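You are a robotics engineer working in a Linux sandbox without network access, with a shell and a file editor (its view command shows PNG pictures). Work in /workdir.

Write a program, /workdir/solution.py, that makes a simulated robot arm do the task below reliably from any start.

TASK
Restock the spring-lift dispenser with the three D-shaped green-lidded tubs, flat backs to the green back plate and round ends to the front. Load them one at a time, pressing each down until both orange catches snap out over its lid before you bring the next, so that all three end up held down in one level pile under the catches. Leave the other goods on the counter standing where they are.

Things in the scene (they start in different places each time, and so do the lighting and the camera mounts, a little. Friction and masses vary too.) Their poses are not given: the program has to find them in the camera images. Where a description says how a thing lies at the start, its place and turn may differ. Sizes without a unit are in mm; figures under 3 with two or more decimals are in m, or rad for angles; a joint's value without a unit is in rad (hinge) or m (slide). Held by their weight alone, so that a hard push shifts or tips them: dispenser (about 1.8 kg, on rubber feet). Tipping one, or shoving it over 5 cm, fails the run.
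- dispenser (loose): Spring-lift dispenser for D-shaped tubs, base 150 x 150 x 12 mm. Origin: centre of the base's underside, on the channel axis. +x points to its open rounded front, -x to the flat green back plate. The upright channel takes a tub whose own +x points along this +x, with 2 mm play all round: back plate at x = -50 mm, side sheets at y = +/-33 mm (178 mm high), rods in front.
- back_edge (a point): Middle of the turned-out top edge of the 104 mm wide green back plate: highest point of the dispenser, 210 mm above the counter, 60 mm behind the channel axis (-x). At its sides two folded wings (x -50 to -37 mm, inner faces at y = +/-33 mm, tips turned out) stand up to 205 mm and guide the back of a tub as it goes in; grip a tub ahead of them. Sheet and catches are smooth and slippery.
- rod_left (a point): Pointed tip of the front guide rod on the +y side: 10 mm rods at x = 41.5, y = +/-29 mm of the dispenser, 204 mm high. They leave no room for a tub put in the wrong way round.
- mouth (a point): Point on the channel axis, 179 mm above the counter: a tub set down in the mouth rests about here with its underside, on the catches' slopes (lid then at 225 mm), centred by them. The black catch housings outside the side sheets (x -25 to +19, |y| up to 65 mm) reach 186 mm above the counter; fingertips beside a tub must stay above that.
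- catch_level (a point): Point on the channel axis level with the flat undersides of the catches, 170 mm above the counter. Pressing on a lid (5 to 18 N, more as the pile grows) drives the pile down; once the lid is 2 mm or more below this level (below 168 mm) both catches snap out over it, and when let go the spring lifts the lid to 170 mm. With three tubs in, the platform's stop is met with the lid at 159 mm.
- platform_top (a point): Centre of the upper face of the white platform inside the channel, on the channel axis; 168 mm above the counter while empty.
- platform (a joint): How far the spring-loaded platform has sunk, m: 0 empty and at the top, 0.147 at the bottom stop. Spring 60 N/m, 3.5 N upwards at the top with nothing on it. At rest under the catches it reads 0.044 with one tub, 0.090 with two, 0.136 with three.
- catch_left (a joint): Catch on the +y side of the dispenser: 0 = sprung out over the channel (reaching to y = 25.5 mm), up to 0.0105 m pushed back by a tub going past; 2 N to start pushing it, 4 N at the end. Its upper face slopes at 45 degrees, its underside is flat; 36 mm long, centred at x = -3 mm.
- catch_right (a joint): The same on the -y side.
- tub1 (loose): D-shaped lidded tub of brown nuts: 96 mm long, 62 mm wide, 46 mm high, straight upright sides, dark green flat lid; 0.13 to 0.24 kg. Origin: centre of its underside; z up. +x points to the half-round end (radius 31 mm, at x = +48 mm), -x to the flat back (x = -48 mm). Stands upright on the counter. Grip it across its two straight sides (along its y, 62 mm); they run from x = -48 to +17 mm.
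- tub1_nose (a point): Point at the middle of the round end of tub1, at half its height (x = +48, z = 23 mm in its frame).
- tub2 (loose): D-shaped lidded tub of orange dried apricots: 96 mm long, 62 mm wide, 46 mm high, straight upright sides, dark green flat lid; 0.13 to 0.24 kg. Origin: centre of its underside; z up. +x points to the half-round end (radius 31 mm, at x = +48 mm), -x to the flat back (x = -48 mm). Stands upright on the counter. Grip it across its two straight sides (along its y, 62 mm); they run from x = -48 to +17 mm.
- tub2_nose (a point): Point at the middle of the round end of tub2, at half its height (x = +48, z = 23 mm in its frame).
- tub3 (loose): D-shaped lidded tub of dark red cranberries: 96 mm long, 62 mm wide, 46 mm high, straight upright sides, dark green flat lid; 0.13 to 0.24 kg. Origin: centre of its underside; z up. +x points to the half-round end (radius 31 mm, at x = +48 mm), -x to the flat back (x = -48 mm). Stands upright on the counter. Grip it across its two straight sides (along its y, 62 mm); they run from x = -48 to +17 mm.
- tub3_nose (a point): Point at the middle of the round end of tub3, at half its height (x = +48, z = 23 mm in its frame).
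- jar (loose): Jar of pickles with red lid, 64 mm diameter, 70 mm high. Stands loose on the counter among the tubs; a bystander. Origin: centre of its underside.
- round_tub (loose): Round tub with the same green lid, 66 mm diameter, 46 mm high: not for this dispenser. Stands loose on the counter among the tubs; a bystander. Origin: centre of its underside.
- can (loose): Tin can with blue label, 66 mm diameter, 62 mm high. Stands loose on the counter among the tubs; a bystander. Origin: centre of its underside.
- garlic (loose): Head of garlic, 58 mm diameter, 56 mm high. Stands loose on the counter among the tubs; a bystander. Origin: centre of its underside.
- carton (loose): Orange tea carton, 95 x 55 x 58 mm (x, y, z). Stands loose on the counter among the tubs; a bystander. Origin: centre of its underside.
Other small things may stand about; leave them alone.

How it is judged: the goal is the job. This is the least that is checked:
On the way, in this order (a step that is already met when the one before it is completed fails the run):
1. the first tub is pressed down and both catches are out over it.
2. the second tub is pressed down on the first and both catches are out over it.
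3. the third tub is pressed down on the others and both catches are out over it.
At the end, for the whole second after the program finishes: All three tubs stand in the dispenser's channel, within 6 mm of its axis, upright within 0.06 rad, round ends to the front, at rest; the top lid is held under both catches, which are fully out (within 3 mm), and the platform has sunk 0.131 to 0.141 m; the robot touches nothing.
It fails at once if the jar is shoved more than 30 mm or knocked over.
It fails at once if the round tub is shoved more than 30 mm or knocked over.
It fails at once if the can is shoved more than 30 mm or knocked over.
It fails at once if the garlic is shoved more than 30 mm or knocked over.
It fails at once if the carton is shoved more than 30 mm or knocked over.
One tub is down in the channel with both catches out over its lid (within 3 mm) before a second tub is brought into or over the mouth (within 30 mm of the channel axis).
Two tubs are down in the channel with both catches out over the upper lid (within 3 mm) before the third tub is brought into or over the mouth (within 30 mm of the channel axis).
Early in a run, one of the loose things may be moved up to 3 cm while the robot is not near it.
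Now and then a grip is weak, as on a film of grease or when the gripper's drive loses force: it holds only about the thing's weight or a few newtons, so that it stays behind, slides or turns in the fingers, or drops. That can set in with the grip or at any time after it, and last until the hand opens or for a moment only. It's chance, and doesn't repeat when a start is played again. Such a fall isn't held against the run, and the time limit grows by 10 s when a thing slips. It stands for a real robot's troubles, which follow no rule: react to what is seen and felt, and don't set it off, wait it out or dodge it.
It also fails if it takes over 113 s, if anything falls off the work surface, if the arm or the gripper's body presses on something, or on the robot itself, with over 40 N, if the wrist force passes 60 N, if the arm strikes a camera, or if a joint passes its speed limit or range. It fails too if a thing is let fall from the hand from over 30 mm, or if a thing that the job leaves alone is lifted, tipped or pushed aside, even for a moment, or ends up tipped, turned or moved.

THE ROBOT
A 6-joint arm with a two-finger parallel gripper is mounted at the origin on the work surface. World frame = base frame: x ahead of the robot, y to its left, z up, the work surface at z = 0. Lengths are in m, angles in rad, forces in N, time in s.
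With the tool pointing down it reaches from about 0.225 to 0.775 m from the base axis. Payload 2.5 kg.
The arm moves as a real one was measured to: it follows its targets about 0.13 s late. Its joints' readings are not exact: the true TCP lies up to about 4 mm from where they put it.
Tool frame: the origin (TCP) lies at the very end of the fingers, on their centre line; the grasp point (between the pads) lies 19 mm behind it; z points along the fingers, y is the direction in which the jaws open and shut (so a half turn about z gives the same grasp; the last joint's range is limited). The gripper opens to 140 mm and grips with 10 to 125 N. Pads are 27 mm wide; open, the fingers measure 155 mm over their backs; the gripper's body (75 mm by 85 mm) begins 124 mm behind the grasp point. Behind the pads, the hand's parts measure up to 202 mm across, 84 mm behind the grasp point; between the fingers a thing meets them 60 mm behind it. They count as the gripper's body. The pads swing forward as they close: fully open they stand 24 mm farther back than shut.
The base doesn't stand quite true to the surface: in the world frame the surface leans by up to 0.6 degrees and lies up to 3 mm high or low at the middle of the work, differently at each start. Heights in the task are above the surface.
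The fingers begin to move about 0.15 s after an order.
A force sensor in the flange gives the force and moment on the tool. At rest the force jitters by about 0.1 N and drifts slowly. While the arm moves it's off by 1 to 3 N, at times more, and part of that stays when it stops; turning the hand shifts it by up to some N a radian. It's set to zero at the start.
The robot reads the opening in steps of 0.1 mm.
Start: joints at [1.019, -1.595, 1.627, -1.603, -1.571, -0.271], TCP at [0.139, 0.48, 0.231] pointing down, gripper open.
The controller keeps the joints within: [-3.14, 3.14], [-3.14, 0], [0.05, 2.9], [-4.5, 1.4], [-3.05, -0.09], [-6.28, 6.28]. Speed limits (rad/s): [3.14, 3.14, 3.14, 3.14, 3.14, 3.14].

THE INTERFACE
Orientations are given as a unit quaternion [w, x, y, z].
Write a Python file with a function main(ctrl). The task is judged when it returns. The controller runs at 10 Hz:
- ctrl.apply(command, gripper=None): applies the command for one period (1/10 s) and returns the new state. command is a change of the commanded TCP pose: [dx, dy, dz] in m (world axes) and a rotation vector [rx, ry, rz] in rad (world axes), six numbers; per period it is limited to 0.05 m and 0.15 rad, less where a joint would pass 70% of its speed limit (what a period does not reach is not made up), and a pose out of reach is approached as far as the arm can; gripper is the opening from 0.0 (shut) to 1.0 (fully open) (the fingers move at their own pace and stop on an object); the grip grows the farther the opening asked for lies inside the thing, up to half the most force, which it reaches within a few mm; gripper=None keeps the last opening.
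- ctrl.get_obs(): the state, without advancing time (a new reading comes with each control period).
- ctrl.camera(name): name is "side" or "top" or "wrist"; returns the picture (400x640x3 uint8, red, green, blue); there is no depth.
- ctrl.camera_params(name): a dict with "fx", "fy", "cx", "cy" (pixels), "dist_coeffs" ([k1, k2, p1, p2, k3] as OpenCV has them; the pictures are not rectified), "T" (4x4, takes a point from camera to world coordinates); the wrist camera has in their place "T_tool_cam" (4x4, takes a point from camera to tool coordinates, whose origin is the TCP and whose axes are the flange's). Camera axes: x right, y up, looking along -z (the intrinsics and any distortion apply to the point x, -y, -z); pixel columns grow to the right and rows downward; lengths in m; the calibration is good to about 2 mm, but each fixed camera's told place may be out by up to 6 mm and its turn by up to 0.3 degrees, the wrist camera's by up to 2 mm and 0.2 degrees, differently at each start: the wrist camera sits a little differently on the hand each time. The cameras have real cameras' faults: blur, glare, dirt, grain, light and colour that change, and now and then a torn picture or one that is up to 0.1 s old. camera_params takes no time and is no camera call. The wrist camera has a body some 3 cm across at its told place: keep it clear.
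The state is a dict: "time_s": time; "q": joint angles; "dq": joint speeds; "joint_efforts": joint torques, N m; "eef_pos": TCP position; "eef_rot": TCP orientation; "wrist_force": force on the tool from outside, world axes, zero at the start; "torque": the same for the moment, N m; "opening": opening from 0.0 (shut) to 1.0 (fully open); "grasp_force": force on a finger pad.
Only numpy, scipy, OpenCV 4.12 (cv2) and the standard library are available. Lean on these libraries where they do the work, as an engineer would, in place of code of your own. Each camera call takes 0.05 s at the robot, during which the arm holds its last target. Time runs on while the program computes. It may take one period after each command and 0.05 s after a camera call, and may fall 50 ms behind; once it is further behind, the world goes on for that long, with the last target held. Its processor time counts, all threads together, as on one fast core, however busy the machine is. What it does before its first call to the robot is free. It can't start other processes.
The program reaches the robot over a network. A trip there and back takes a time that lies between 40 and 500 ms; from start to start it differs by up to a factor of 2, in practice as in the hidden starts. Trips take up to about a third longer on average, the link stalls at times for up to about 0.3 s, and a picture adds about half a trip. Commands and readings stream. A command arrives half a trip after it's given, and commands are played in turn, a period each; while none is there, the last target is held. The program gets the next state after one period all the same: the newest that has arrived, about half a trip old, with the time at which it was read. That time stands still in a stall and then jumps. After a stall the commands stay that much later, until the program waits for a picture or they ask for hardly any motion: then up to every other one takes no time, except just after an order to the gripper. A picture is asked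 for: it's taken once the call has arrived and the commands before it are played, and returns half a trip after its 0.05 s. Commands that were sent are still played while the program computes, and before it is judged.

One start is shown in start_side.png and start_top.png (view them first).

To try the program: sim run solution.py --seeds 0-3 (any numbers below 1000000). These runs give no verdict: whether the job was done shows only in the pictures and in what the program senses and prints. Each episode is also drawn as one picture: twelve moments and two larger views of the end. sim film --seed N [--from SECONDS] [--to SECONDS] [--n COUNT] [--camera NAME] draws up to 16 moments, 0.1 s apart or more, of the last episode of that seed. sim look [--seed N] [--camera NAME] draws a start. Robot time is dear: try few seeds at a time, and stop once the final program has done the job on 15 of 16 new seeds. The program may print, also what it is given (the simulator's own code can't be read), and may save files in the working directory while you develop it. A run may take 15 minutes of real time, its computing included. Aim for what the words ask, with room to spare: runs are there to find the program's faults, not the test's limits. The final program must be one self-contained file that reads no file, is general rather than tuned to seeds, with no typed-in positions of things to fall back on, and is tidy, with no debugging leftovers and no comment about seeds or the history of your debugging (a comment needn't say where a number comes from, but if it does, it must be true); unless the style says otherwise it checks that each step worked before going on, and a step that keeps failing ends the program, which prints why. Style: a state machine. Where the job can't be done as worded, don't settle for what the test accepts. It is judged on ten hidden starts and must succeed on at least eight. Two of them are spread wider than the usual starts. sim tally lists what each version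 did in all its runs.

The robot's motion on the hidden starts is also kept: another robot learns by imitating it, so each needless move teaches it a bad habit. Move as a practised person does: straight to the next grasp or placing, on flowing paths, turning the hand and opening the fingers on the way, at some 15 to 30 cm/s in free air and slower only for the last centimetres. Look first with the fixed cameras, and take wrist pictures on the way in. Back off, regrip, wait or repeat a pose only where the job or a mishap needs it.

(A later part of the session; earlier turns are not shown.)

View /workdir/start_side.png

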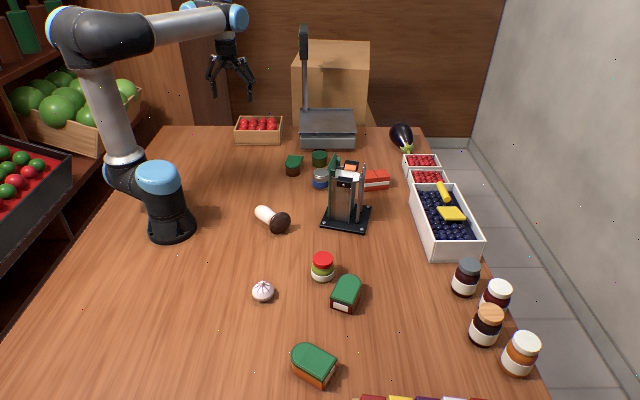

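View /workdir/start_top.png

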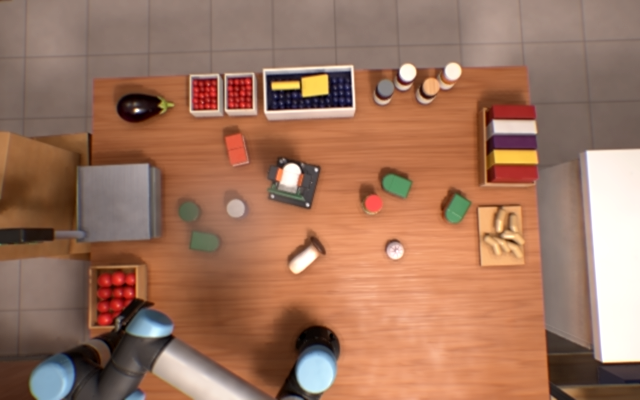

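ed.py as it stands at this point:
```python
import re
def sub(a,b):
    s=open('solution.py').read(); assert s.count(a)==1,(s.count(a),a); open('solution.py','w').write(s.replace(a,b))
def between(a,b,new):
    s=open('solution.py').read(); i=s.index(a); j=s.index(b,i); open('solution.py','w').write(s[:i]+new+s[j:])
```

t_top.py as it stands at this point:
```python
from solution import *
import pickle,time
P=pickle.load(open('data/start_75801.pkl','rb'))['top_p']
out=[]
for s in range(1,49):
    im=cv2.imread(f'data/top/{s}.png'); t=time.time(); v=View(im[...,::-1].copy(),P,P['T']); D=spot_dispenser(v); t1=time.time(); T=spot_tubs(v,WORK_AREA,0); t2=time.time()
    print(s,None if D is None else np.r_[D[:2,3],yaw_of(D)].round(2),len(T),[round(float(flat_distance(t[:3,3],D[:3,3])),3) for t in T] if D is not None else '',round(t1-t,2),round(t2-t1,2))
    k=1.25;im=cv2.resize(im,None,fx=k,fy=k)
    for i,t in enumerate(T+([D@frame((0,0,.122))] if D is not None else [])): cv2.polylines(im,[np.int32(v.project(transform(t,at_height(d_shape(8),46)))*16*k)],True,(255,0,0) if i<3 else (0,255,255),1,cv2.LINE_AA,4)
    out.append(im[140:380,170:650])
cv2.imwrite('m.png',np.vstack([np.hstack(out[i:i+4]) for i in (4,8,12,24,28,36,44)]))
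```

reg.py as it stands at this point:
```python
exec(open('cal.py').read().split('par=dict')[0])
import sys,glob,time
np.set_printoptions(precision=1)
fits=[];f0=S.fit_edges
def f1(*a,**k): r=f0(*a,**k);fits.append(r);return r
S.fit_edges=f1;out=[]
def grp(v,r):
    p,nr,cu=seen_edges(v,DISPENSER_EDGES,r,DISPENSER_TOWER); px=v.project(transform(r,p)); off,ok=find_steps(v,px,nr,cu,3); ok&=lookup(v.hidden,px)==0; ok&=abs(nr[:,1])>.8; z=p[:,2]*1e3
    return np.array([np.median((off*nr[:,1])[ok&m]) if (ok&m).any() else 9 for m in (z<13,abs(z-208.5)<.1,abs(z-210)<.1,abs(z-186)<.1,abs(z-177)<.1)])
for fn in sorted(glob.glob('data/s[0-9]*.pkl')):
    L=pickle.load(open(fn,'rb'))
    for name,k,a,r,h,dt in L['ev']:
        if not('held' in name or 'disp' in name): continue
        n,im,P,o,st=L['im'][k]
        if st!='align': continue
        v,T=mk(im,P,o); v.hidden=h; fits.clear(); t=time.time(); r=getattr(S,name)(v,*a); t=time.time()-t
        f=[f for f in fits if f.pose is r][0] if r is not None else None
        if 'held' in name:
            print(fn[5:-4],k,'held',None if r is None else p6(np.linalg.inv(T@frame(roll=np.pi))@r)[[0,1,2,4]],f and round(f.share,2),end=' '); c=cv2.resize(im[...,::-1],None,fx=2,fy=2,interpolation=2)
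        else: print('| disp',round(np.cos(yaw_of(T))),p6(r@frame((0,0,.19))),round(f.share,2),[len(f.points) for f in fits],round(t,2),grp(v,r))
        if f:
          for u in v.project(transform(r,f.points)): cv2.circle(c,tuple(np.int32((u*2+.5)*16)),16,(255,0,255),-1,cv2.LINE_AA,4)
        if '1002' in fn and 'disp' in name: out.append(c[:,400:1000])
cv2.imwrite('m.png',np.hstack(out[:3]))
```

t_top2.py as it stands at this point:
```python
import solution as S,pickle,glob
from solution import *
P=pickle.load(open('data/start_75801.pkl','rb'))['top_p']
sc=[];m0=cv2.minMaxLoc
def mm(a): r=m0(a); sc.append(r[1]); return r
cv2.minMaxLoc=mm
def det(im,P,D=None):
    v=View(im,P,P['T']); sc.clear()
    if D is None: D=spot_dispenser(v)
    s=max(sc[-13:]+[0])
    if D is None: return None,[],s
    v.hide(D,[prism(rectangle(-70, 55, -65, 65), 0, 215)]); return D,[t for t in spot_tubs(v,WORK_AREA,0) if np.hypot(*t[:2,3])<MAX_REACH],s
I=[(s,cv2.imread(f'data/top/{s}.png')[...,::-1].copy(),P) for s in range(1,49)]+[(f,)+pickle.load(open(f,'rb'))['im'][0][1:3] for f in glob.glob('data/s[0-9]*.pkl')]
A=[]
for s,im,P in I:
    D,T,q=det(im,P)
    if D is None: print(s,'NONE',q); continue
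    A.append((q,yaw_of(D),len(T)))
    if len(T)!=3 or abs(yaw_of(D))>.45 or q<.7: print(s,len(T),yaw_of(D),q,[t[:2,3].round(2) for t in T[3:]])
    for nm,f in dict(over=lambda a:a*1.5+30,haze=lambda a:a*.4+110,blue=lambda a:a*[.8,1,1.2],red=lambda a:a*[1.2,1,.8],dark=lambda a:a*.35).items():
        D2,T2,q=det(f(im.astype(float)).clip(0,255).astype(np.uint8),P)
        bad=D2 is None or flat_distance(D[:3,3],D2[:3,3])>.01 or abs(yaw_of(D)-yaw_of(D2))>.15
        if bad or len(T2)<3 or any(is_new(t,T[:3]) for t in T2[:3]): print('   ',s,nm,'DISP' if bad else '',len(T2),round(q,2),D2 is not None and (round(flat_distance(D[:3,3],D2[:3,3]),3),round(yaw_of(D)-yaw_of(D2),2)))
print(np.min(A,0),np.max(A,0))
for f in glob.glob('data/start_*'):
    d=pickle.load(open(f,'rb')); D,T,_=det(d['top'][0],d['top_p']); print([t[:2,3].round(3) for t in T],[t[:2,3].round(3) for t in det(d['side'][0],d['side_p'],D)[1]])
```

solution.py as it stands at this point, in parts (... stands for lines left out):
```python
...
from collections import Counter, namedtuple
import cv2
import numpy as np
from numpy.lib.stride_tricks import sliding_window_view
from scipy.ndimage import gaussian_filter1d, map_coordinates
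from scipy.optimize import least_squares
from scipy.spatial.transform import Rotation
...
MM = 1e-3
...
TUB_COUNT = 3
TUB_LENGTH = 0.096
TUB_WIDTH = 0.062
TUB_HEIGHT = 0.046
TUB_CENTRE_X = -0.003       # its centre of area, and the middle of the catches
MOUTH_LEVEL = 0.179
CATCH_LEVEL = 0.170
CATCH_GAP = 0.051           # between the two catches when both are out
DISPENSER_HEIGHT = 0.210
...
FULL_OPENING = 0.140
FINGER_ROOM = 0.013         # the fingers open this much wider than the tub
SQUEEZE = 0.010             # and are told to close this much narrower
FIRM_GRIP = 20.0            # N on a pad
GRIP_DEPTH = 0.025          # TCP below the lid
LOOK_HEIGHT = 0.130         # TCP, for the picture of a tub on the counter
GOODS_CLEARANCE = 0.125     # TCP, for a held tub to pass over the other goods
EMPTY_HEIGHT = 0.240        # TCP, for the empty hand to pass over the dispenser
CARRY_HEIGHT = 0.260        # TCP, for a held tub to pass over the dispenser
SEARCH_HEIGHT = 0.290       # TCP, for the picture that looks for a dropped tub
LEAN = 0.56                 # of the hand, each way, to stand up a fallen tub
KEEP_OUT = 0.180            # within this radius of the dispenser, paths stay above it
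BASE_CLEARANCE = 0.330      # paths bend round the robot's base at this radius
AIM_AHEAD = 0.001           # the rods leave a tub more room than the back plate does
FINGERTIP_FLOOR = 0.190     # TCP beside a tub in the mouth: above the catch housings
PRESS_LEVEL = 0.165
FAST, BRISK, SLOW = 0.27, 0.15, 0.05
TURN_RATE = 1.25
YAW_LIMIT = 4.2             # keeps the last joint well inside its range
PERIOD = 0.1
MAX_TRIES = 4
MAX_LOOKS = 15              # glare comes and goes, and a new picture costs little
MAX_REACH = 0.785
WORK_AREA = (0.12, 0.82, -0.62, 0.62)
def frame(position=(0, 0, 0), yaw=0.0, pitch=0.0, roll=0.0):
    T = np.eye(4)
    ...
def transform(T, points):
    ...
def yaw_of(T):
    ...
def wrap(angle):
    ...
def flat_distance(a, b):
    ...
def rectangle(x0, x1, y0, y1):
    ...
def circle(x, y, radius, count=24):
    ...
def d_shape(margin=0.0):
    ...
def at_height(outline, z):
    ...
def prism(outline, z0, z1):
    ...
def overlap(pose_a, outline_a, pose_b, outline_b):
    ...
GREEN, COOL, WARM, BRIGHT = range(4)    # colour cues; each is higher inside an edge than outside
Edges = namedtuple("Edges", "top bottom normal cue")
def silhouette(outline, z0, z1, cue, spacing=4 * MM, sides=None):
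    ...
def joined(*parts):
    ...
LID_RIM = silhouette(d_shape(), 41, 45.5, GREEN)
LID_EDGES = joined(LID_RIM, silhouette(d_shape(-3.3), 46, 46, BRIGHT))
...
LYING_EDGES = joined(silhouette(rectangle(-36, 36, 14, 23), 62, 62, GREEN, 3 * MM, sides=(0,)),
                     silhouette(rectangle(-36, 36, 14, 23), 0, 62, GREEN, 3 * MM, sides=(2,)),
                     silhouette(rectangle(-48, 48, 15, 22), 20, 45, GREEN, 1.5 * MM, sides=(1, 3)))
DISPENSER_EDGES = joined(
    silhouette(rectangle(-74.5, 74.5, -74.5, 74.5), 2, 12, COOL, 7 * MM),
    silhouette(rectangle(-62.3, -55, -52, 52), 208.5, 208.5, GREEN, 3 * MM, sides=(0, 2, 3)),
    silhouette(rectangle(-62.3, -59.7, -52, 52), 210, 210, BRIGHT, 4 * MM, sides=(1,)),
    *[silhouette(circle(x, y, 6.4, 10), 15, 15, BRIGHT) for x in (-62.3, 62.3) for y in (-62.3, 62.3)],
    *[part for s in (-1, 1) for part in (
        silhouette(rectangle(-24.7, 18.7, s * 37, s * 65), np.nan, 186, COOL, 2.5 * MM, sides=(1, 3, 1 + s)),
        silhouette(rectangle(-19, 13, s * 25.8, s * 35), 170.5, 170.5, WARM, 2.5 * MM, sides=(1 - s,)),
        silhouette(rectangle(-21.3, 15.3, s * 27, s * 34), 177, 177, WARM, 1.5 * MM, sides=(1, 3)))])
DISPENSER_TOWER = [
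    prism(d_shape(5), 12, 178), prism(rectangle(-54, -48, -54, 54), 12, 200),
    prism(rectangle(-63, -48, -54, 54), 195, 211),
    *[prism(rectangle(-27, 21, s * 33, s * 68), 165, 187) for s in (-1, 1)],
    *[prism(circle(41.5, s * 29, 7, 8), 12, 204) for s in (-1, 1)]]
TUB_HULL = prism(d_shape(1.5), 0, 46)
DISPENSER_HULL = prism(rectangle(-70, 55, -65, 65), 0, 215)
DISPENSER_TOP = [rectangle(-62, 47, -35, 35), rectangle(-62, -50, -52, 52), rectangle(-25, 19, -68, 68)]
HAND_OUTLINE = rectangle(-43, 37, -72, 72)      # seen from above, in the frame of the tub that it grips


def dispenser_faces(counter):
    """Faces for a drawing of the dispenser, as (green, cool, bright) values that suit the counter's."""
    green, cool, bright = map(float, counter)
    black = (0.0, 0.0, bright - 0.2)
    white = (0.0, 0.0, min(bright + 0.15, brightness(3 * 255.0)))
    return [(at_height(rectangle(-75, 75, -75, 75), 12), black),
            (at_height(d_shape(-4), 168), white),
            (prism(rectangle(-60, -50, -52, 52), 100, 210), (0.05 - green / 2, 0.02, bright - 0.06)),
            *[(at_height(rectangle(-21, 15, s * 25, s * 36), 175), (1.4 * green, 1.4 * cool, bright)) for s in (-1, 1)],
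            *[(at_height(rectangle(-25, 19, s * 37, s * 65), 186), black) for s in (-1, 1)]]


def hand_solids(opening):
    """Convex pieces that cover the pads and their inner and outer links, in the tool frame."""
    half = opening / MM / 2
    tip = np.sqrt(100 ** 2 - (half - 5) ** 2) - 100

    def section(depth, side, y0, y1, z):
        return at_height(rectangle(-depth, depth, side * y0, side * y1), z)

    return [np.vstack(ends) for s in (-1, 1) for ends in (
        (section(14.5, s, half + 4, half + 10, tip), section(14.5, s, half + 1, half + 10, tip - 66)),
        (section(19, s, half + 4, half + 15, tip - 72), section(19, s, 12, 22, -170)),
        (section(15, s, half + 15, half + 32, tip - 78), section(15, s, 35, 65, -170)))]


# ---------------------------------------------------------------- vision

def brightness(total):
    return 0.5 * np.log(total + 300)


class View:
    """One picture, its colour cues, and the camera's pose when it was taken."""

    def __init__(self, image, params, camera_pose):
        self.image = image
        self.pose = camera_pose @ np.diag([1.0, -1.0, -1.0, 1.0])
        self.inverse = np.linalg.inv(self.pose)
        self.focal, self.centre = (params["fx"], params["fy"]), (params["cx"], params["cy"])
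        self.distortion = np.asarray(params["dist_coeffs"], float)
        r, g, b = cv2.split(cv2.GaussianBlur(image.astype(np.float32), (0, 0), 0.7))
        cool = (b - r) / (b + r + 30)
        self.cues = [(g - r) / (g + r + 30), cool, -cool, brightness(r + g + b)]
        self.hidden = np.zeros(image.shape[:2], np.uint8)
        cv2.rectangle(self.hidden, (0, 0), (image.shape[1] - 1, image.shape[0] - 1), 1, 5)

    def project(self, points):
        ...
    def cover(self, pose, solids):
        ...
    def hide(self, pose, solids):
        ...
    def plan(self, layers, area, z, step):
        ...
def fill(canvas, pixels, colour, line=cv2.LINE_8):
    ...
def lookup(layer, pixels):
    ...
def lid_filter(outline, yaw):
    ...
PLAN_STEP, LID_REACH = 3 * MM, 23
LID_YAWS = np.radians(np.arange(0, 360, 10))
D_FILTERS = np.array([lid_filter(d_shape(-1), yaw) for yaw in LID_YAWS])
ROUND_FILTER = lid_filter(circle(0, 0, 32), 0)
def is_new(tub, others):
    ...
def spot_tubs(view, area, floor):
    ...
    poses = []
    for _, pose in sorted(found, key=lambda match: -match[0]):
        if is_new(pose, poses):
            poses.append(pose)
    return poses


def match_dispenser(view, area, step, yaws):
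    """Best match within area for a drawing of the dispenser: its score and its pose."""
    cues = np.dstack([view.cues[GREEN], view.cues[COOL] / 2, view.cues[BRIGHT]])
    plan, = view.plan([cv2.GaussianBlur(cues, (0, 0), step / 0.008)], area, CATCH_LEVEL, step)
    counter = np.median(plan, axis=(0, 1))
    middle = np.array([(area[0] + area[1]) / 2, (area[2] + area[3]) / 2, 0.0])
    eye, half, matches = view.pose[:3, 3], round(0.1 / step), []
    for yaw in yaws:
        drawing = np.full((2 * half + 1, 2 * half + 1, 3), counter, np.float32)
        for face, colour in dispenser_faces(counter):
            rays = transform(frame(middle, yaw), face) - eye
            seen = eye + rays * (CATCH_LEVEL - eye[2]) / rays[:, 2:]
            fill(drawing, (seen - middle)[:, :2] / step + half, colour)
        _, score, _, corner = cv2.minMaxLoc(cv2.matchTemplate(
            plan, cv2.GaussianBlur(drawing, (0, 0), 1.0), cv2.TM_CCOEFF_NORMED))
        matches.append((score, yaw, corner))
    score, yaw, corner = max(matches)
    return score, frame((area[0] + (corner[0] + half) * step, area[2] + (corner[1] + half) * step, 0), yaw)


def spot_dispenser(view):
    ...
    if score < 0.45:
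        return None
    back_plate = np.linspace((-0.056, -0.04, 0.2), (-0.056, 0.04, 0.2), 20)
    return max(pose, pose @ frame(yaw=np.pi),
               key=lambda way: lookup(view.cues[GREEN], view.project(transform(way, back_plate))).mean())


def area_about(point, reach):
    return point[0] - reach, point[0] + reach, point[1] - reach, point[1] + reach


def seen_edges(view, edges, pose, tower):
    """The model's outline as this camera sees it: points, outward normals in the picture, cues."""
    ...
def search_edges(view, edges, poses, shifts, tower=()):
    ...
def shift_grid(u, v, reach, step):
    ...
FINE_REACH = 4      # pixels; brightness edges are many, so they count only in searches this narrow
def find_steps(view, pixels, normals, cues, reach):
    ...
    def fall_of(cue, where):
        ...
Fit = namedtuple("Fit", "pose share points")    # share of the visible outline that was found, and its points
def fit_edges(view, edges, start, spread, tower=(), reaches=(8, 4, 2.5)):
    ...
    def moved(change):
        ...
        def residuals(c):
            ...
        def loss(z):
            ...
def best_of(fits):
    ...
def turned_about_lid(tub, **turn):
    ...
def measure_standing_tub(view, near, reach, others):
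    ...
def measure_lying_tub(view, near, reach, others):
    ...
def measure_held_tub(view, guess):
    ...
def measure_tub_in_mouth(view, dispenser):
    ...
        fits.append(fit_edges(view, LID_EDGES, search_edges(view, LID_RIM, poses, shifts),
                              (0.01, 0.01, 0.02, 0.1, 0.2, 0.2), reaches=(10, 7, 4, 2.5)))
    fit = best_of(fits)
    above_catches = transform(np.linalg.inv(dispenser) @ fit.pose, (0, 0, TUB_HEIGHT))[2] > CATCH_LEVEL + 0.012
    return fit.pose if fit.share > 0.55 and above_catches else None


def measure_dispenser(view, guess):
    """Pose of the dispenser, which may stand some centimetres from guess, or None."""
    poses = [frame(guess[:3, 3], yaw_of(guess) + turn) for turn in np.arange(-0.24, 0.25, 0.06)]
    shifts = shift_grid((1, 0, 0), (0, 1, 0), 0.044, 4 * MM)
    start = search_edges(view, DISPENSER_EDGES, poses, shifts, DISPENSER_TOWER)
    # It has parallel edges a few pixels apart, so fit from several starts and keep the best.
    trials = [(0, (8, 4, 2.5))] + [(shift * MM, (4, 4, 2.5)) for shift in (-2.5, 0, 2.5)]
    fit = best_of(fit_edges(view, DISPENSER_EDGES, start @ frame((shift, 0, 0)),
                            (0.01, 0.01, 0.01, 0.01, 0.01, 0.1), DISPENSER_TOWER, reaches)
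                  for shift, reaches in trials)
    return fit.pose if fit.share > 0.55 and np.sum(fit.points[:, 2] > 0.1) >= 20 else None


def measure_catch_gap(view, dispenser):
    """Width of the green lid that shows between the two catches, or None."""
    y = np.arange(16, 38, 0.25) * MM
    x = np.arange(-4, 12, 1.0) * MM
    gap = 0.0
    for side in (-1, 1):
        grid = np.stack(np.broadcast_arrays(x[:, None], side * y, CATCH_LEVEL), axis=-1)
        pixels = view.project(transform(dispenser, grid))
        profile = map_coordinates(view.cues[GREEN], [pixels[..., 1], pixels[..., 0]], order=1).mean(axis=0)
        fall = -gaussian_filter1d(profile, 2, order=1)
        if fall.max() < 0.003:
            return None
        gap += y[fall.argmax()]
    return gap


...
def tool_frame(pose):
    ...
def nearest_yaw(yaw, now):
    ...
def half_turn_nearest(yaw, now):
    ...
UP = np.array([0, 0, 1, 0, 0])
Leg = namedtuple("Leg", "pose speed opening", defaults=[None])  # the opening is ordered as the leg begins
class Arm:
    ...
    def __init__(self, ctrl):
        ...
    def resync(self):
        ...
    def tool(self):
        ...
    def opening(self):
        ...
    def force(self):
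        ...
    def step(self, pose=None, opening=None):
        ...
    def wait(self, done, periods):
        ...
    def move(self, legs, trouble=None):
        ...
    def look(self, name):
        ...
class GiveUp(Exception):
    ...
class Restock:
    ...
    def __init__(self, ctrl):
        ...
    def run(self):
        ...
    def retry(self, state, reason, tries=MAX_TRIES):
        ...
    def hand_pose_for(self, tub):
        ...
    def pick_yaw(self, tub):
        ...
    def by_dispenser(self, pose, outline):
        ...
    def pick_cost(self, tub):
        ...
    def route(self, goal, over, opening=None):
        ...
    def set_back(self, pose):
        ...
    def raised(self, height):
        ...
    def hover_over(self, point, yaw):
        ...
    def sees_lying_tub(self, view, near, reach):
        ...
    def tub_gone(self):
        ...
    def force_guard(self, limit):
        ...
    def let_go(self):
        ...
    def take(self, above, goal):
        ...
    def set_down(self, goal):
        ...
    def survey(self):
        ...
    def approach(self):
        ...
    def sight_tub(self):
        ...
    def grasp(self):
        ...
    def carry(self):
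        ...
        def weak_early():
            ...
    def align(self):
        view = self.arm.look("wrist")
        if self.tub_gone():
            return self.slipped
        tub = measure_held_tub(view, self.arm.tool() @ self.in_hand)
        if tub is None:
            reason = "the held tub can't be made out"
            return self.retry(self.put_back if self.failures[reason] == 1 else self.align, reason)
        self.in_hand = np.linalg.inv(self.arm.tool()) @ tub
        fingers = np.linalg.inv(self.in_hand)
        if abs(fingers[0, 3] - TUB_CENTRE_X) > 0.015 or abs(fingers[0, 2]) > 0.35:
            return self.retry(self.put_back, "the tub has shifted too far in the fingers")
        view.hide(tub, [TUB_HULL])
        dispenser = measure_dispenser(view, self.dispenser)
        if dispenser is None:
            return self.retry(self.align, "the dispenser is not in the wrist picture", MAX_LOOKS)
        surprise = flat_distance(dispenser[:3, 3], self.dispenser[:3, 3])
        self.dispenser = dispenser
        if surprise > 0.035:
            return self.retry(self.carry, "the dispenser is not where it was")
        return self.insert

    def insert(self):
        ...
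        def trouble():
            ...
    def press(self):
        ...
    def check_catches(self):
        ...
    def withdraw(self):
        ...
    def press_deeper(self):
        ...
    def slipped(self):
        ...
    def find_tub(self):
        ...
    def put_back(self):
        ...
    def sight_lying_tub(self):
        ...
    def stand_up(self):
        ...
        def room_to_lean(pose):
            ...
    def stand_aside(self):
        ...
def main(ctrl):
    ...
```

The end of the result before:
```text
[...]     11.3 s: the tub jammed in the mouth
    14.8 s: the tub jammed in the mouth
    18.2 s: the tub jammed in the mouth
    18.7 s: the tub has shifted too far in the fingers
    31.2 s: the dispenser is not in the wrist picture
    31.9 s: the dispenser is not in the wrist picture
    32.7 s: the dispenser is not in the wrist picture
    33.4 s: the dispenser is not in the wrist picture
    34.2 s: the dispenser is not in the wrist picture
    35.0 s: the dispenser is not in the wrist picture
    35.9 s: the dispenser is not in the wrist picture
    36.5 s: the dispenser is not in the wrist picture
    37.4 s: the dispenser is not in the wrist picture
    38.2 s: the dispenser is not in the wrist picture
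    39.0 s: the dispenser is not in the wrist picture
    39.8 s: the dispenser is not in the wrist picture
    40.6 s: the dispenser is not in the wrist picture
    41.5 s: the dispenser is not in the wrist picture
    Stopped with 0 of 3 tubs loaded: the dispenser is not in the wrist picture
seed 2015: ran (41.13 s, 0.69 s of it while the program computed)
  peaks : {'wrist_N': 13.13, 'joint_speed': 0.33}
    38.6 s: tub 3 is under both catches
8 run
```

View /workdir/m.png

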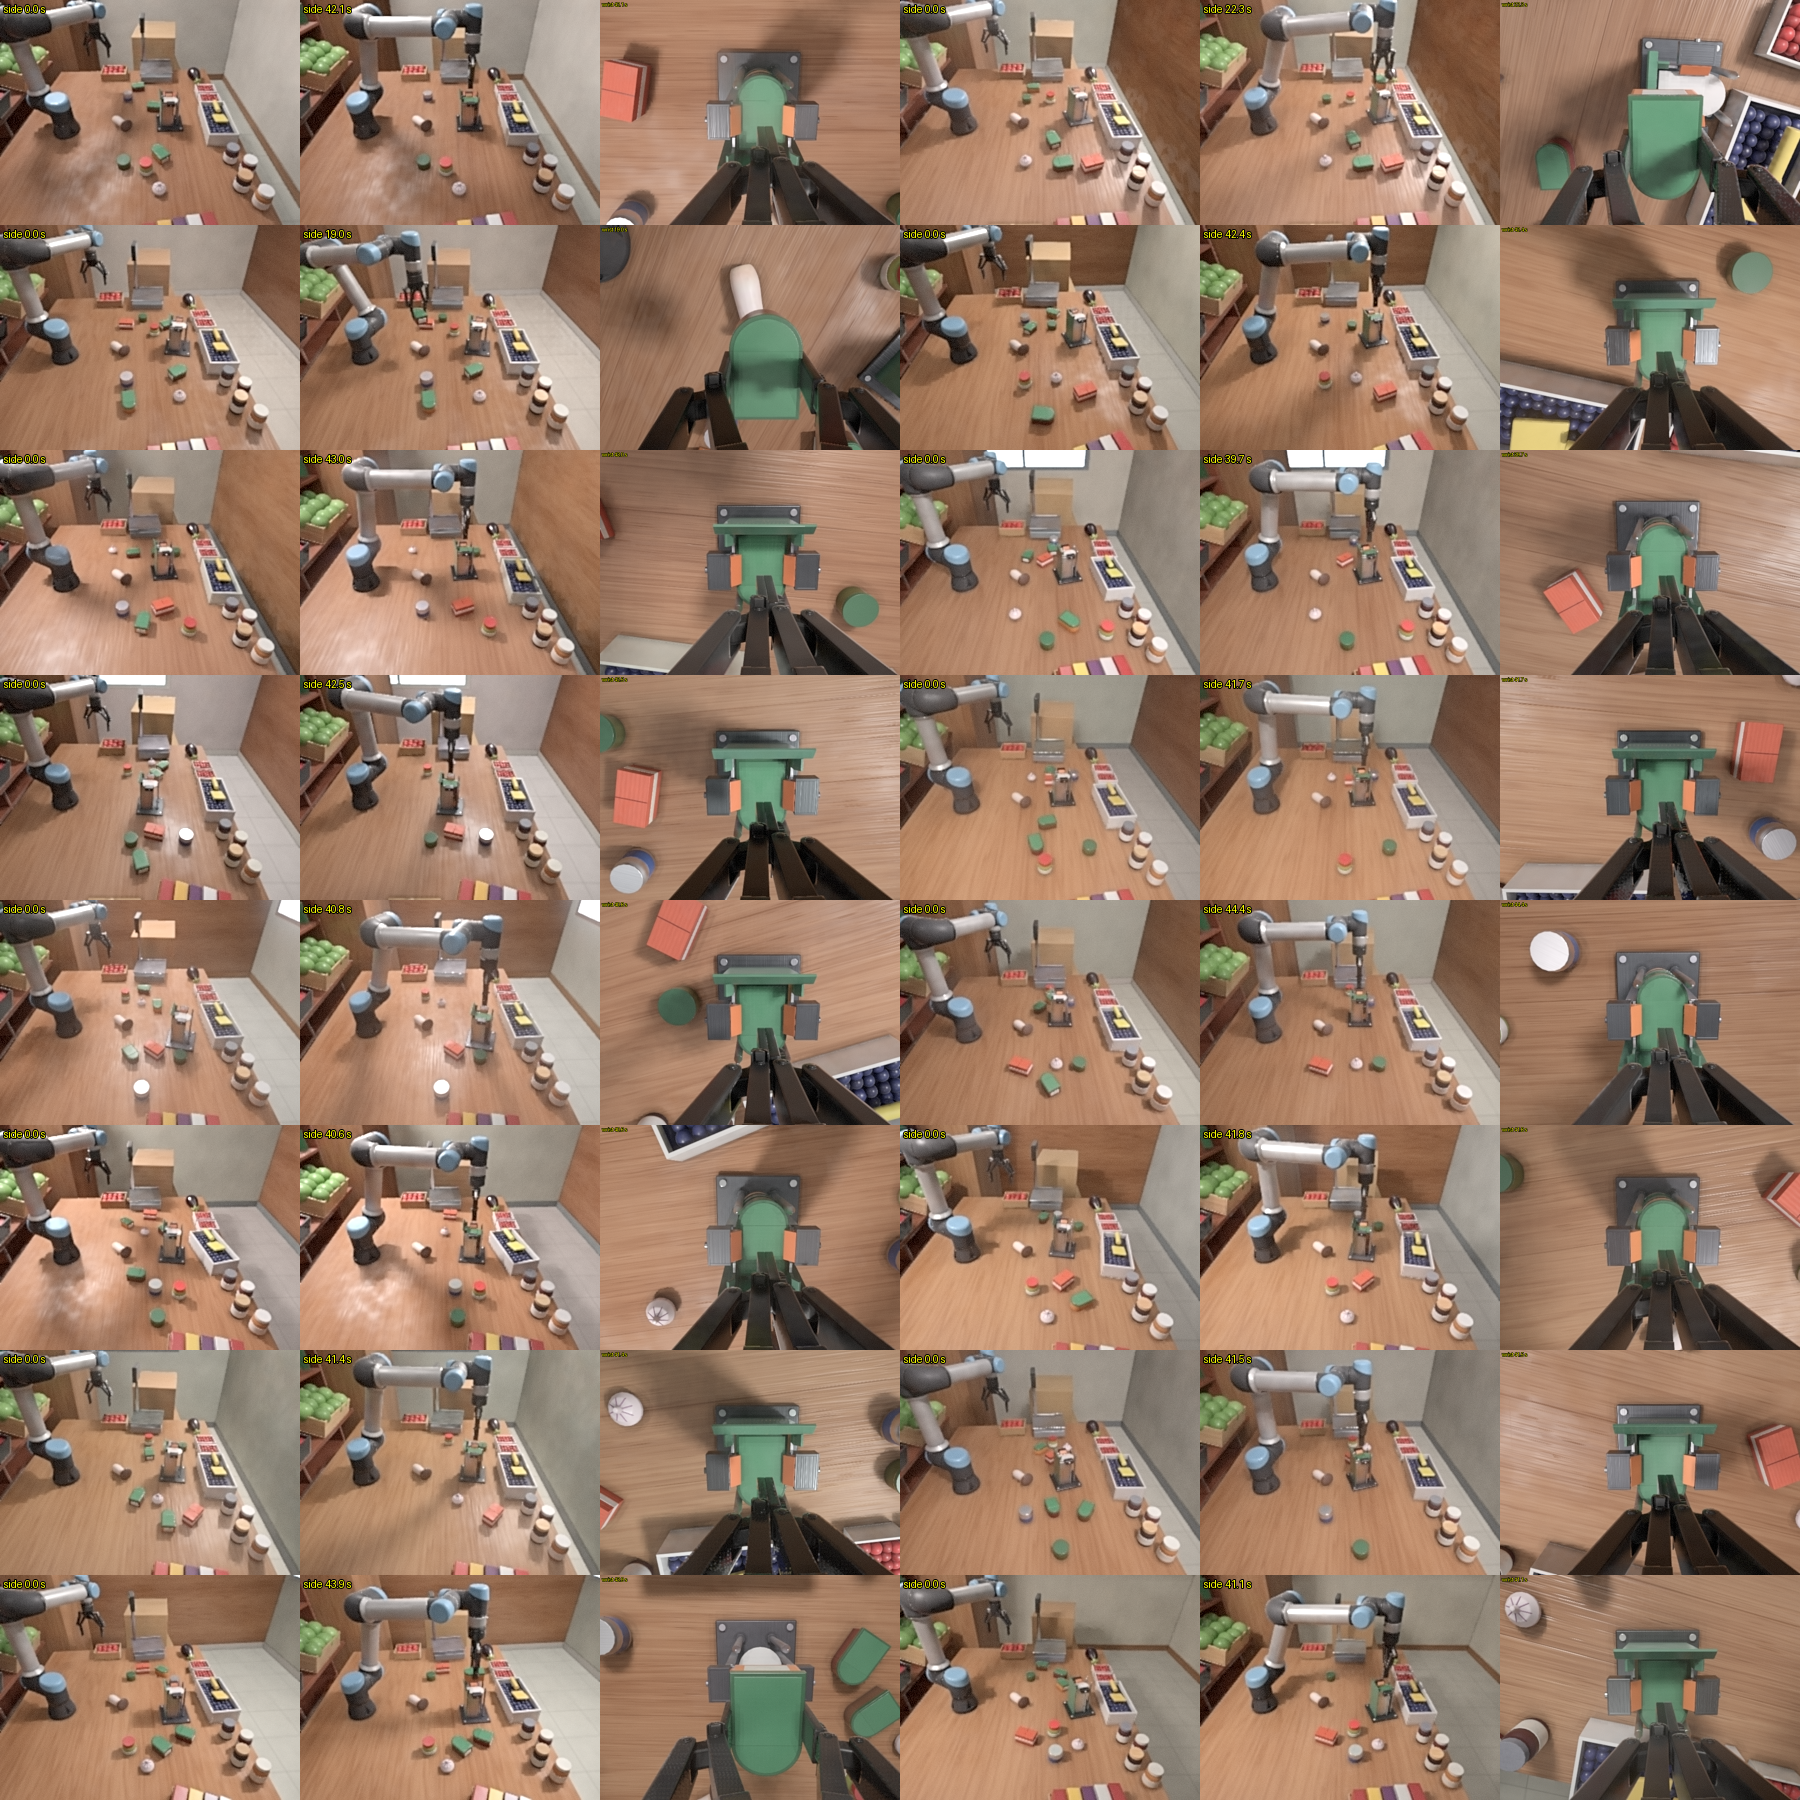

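```bash
cd /workdir; cat > probe3.py <<'E'
import pickle
def main(ctrl):
    d={n+'_p':ctrl.camera_params(n) for n in ('top','side')}
    d['top']=[ctrl.camera('top') for _ in range(3)]; d['side']=[ctrl.camera('side')]
    pickle.dump(d,open('data/last.pkl','wb'))
E
for s in 2001 2002 2014 11 18 39 9 37; do sim run probe3.py --seeds $s >/dev/null; mv data/last.pkl data/start_$s.pkl; done; python3 - <<'E'
import solution as S,pickle
from solution import *
m=S.match_dispenser
def mm(*a):
    r=m(*a); print(round(r[0],2),r[1][:2,3].round(3),round(yaw_of(r[1]),2),end=' | '); return r
S.match_dispenser=mm; rows=[]
for s in (2001,2002,2014,11,18,39,9,37):
    d=pickle.load(open(f'data/start_{s}.pkl','rb'))
    for im in d['top']:
        print(s,end=' ');D=spot_dispenser(View(im,d['top_p'],d['top_p']['T'])); print(D is not None and round(yaw_of(D),2))
    rows.append(np.hstack([cv2.resize(i[120:280,220:420,::-1],None,fx=2.4,fy=2.4,interpolation=2) for i in d['top']+d['side']]))
cv2.imwrite('m.png',np.vstack(rows[:4]))
E
```

View /workdir/m.png

```text
2001 0.53 [0.648 0.076] -1.4 | 0.52 [0.655 0.08 ] -1.26 | -1.26
2001 0.53 [0.648 0.076] -1.4 | 0.52 [0.655 0.08 ] -1.26 | -1.26
2001 0.54 [0.648 0.076] -1.4 | 0.52 [0.655 0.08 ] -1.26 | -1.26
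2002 0.56 [0.328 0.036] -0.7 | 0.53 [0.323 0.04 ] -1.12 | 2.02
2002 0.56 [0.328 0.036] -0.7 | 0.54 [0.323 0.04 ] -1.12 | 2.02
2002 0.57 [0.328 0.036] -0.7 | 0.54 [0.32 0.04] -0.98 | 2.16
2014 0.54 [ 0.608 -0.076] 3.14 | 0.58 [ 0.615 -0.081] 3.07 | 3.07
2014 0.56 [ 0.608 -0.076] 3.14 | 0.6 [ 0.618 -0.081] 3.07 | 3.07
2014 0.54 [ 0.608 -0.076] 3.14 | 0.58 [ 0.618 -0.081] 3.07 | 3.07
11 0.41 [0.264 0.348] 2.79 | -0.02 [0.268 0.394] 2.44 | False
11 0.35 [0.24  0.332] 2.79 | 0.07 [0.286 0.291] 2.37 | False
11 0.35 [ 0.6  -0.06] -0.35 | 0.33 [ 0.607 -0.065] -0.28 | False
18 0.7 [0.592 0.092] -0.35 | 0.85 [0.602 0.102] -0.21 | -0.21
18 0.7 [0.592 0.092] -0.35 | 0.85 [0.602 0.102] -0.21 | -0.21
18 0.69 [0.592 0.092] -0.35 | 0.85 [0.602 0.102] -0.21 | -0.21
39 0.69 [0.536 0.116] 0.0 | 0.7 [0.543 0.12 ] -0.07 | -0.07
39 0.69 [0.536 0.116] 0.0 | 0.7 [0.543 0.12 ] -0.07 | -0.07
39 0.69 [0.536 0.116] 0.0 | 0.7 [0.543 0.12 ] -0.07 | -0.07
9 0.71 [0.624 0.004] -2.79 | 0.67 [0.634 0.005] -2.93 | 0.21
9 0.71 [0.624 0.004] -2.79 | 0.67 [0.634 0.005] -2.93 | 0.21
9 0.72 [0.624 0.004] -2.79 | 0.67 [0.634 0.005] -2.93 | 0.21
37 0.76 [ 0.512 -0.052] 0.0 | 0.79 [ 0.516 -0.054] 0.14 | 0.14
37 0.77 [ 0.512 -0.052] 0.0 | 0.8 [ 0.516 -0.054] 0.14 | 0.14
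37 0.77 [ 0.512 -0.052] 0.0 | 0.8 [ 0.516 -0.054] 0.14 | 0.14
```

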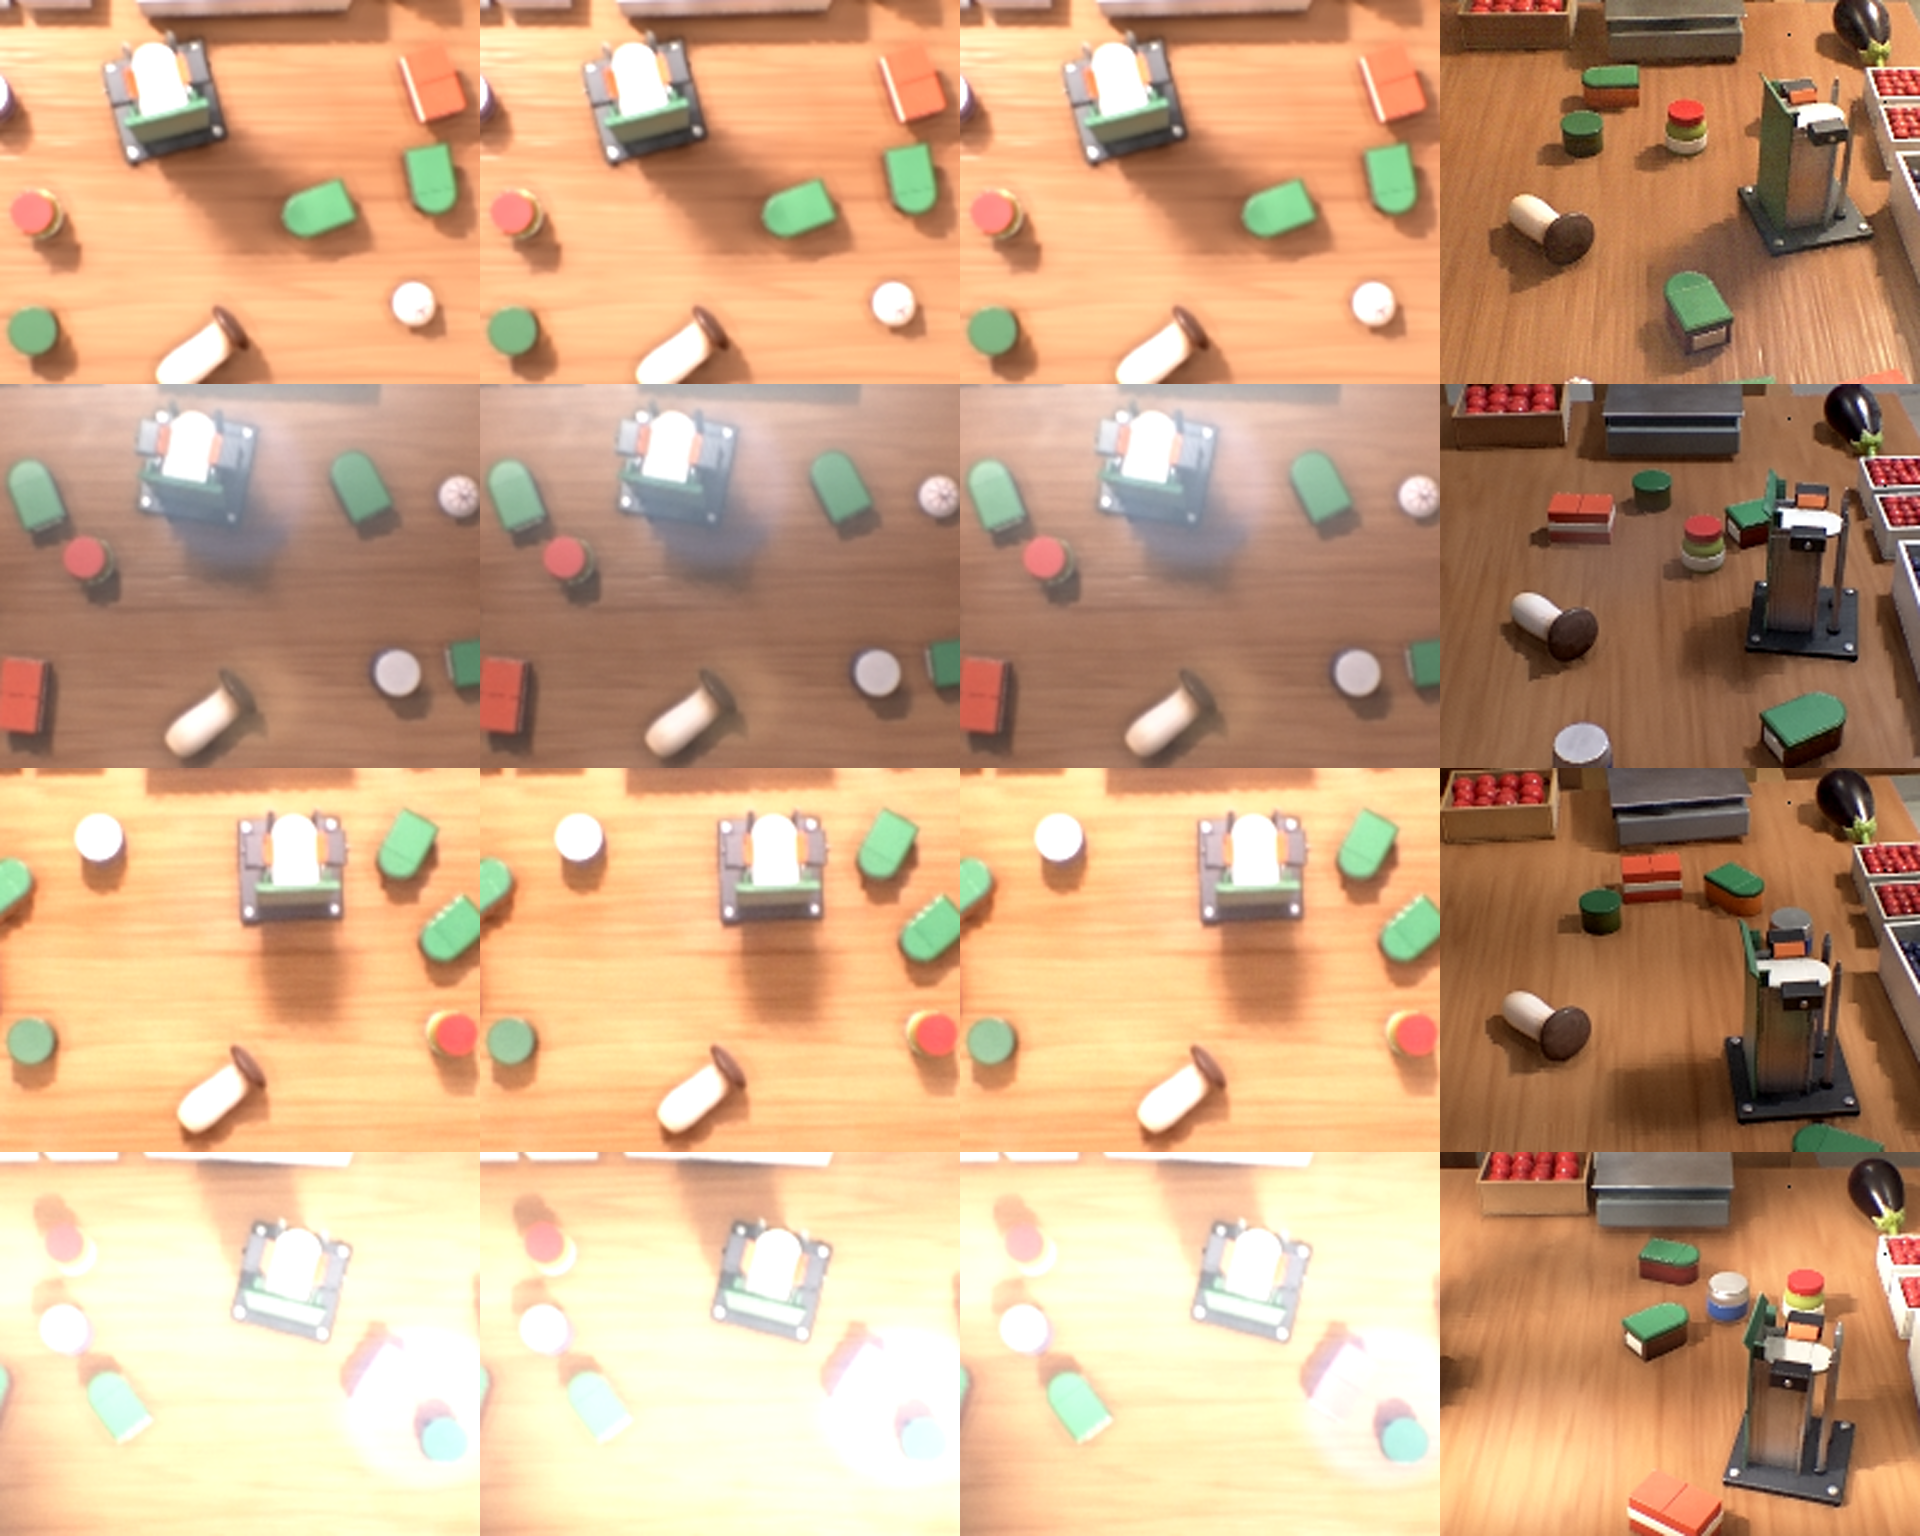

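```bash
cd /workdir; cp solution.py v2.py; python3 - <<'E'
from ed import *
between('\n\ndef dispenser_faces','def hand_solids','''# Faces for a drawing of the dispenser, back to front, each with how green, red and bright it is.
COUNTER_SHADE, BLACK = (0.0, 0.6, 0.6), (0.0, 0.0, 0.0)
DISPENSER_FACES = [
    (at_height(rectangle(-75, 75, -75, 75), 12), BLACK),
    *[(at_height(circle(x, y, 6), 15), (0.0, 0.0, 0.8)) for x in (-62, 62) for y in (-62, 62)],
    (at_height(d_shape(-4), 168), (0.0, 0.0, 1.0)),
    (prism(rectangle(-53, -50, -52, 52), 12, 200), (0.7, -0.2, 0.1)),
    (at_height(rectangle(-62, -50, -52, 52), 205), (1.0, -0.4, 0.3)),
    *[(at_height(rectangle(-21, 15, s * 26, s * 37), 175), (-0.3, 1.0, 0.6)) for s in (-1, 1)],
    *[(at_height(rectangle(-25, 19, s * 39, s * 65), 186), BLACK) for s in (-1, 1)]]


''')
between('def brightness','class View','')
sub('brightness(r + g + b)]','0.5 * np.log(r + g + b + 300)]')
between('def match_dispenser','def area_about','''def match_dispenser(view, area, shrink, yaws):
    """Best match within area for a drawing of the dispenser: its score and its pose.

    Only detail is compared, and each colour on its own, so that glare and exposure matter little.
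    """
    def detail(layers):
        small = cv2.resize(layers, None, fx=1 / shrink, fy=1 / shrink, interpolation=cv2.INTER_AREA)
        return cv2.split(cv2.GaussianBlur(small, (0, 0), 0.8) - cv2.GaussianBlur(small, (0, 0), 6 / shrink))

    green, cool, _, bright = view.cues
    plan = detail(view.plan([np.dstack([green - cool / 2, -green, bright])], area, CATCH_LEVEL, PLAN_STEP)[0])
    middle = np.array([(area[0] + area[1]) / 2, (area[2] + area[3]) / 2, 0.0])
    eye, half, matches = view.pose[:3, 3], 32, []
    for yaw in yaws:
        drawing = np.full((2 * half, 2 * half, 3), COUNTER_SHADE, np.float32)
        pose = frame(middle, yaw)
        for face, shade in DISPENSER_FACES:
            rays = transform(pose, face) - eye
            seen = eye + rays * (CATCH_LEVEL - eye[2]) / rays[:, 2:]
            fill(drawing, (seen - middle)[:, :2] / PLAN_STEP + half, shade)
        scores = np.mean([cv2.matchTemplate(layer, template, cv2.TM_CCOEFF_NORMED)
                          for layer, template in zip(plan, detail(cv2.GaussianBlur(drawing, (0, 0), 1)))], axis=0)
        _, score, _, corner = cv2.minMaxLoc(scores)
        matches.append((score, yaw, corner))
    score, yaw, corner = max(matches)
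    x, y = np.add(area[::2], (np.multiply(corner, shrink) + half) * PLAN_STEP)
    return score, frame((x, y, 0), yaw)


def spot_dispenser(view):
    """Rough pose of the dispenser in the top picture, or None."""
    _, pose = match_dispenser(view, WORK_AREA, 2, np.radians(range(0, 360, 15)))
    _, pose = match_dispenser(view, area_about(pose[:3, 3], 0.13), 2, np.radians(range(0, 360, 10)))
    score, pose = match_dispenser(view, area_about(pose[:3, 3], 0.12), 1, yaw_of(pose) + np.radians(range(-9, 10, 2)))
    return pose if score > 0.45 else None


''')
between('def measure_dispenser','def measure_catch_gap','''def fit_dispenser(view, place, yaw):
    poses = [frame(place, yaw + turn) for turn in np.arange(-0.24, 0.25, 0.06)]
    shifts = shift_grid((1, 0, 0), (0, 1, 0), 0.052, 4 * MM)
    start = search_edges(view, DISPENSER_EDGES, poses, shifts, DISPENSER_TOWER)
    # It has parallel edges a few pixels apart, so fit from several starts and keep the best.
    trials = [(0, (8, 4, 2.5))] + [(shift * MM, (4, 4, 2.5)) for shift in (-2.5, 0, 2.5)]
    return best_of(fit_edges(view, DISPENSER_EDGES, start @ frame((shift, 0, 0)),
                             (0.01, 0.01, 0.01, 0.01, 0.01, 0.1), DISPENSER_TOWER, reaches)
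                   for shift, reaches in trials)


def measure_dispenser(view, guess):
    """Pose of the dispenser, which may stand some centimetres from guess, or None."""
    fit = fit_dispenser(view, guess[:3, 3], yaw_of(guess))
    if fit.share < 0.72:    # its square base alone fits in part whichever way it faces
        others = [fit_dispenser(view, guess[:3, 3], yaw_of(guess) + k * np.pi / 2) for k in (1, 2, 3)]
        fit = max([fit] + [other for other in others if other.share > 0.72], key=lambda one: one.share)
    return fit.pose if fit.share > 0.6 and np.sum(fit.points[:, 2] > 0.1) >= 20 else None


''')
sub('''        surprise = flat_distance(dispenser[:3, 3], self.dispenser[:3, 3])
''','''        front = (0.075, 0, 0)
        surprise = flat_distance(transform(dispenser, front), transform(self.dispenser, front))
''')
E
cat > t_top3.py <<'E'
import solution as S,pickle,glob,time
from solution import *
P=pickle.load(open('data/start_75801.pkl','rb'))['top_p']
sc=[];m=S.match_dispenser
def mm(*a): r=m(*a); sc.append(r); return r
S.match_dispenser=mm
I=[(s,cv2.imread(f'data/top/{s}.png')[...,::-1].copy(),P) for s in range(1,49)]+[(f,)+pickle.load(open(f,'rb'))['im'][0][1:3] for f in glob.glob('data/s[0-9]*.pkl')]
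for f in glob.glob('data/start_*'):
    d=pickle.load(open(f,'rb')); I+=[(f,i,d['top_p']) for i in d['top'][:2]]
A=[];nb=0
for s,im,P in I:
    v=View(im,P,P['T']); t=time.time(); spot_dispenser(v); t=time.time()-t; q,D=sc[-1]; q0=sc[-3][0]
    wrong=m(v,area_about(D[:3,3],.13),2,yaw_of(D)+np.radians(range(50,320,10)))[0]; y=D[1,3]
    away=max(m(v,a,2,np.radians(range(0,360,15)))[0] for a in ((.12,.82,-.62,y-.03),(.12,.82,y+.03,.62),(.12,D[0,3]-.03,-.62,.62)))
    A.append((q,q0,q0-away,away,sc[-2][0]-wrong,yaw_of(D),t))
    if q<.65 or q0-away<.15 or sc[-2][0]-wrong<.1: print(s,np.round(A[-1],2))
    for nm,f in dict(over=lambda a:a*1.3+20,haze=lambda a:a*.4+110,blue=lambda a:a*[.8,1,1.2],red=lambda a:a*[1.2,1,.8],dark=lambda a:a*.35).items():
        spot_dispenser(View(f(im.astype(float)).clip(0,255).astype(np.uint8),P,P['T'])); q,D2=sc[-1]
        bad=flat_distance(D[:3,3],D2[:3,3])>.01 or abs(yaw_of(D)-yaw_of(D2))>.12
        if bad or q<.45: print('   ',s,nm,'WRONG' if bad else 'low',round(q,2))
print(len(A),np.min(A,0).round(2),np.median(A,0).round(2),np.max(A,0).round(2))
E
python3 t_top3.py
cat > t_flip.py <<'E'
exec(open('cal.py').read().split('par=dict')[0])
import glob
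rng=np.random.default_rng(0);R=[]
for fn in sorted(glob.glob('data/s[0-9]*.pkl')):
    L=pickle.load(open(fn,'rb'))
    for name,k,a,r,h,dt in [e for e in L['ev'] if 'disp' in e[0]][:2]:
        n,im,P,o,st=L['im'][k]; v,T=mk(im,P,o); v.hidden=h; f=fit_dispenser(v,r[:3,3],yaw_of(r)); w=max(fit_dispenser(v,r[:3,3],yaw_of(r)+k*np.pi/2).share for k in (1,2,3))
        g=measure_dispenser(v,frame(r[:3,3]+rng.uniform(-1,1,3)*[.035,.035,.008],yaw_of(r)+rng.uniform(-.2,.2)))
        R.append((f.share,w,99 if g is None else np.linalg.norm(transform(g,(0,0,.19))-transform(f.pose,(0,0,.19)))*1e3))
print(np.array(R).T)
E
python3 t_flip.py
```

```text
9 [0.63 0.54 0.23 0.32 0.26 0.16 0.1 ]
    9 over low 0.42
    11 over WRONG 0.03
    18 over low 0.41
37 [0.63 0.58 0.28 0.3  0.34 0.12 0.13]
    37 over low 0.36
data/s9.pkl [0.6  0.52 0.22 0.3  0.29 0.16 0.13]
    data/s9.pkl over low 0.41
[[0.9  0.9  0.94 0.92 0.93 0.9  0.86 0.9  0.93 0.88 0.91 0.84 0.91 0.87 0.92 0.9  0.94 0.9  0.87 0.79 0.92 0.82 0.92 0.88 0.9  0.89 0.94 0.89 0.93 0.91 0.95 0.92]
 [0.6  0.51 0.62 0.75 0.82 0.74 0.73 0.76 0.86 0.68 0.79 0.55 0.6  0.73 0.75 0.69 0.53 0.81 0.47 0.64 0.53 0.53 0.61 0.74 0.9  0.71 0.82 0.84 0.63 0.75 0.63 0.61]
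 [0.02 0.01 0.02 0.02 0.01 0.01 0.58 0.05 0.06 0.67 0.43 1.29 0.36 0.65 0.01 0.02 0.02 0.01 0.01 0.03 0.01 0.19 0.02 4.66 0.04 0.04 0.03 0.   0.01 0.02 0.14 0.76]]
Traceback (most recent call last):
  File "/workdir/t_top3.py", line 14, in <module>
    away=max(m(v,a,2,np.radians(range(0,360,15)))[0] for a in ((.12,.82,-.62,y-.03),(.12,.82,y+.03,.62),(.12,D[0,3]-.03,-.62,.62)))
  File "/workdir/t_top3.py", line 14, in <genexpr>
    away=max(m(v,a,2,np.radians(range(0,360,15)))[0] for a in ((.12,.82,-.62,y-.03),(.12,.82,y+.03,.62),(.12,D[0,3]-.03,-.62,.62)))
             ~^^^^^^^^^^^^^^^^^^^^^^^^^^^^^^^^^^^
  File "/workdir/solution.py", line 313, in match_dispenser
    scores = np.mean([cv2.matchTemplate(layer, template, cv2.TM_CCOEFF_NORMED)
                      ~~~~~~~~~~~~~~~~~^^^^^^^^^^^^^^^^^^^^^^^^^^^^^^^^^^^^^^^
cv2.error: OpenCV(4.12.0) /io/opencv/modules/imgproc/src/templmatch.cpp:1179: error: (-215:Assertion failed) _img.size().height <= _templ.size().height && _img.size().width <= _templ.size().width in function 'matchTemplate'
```

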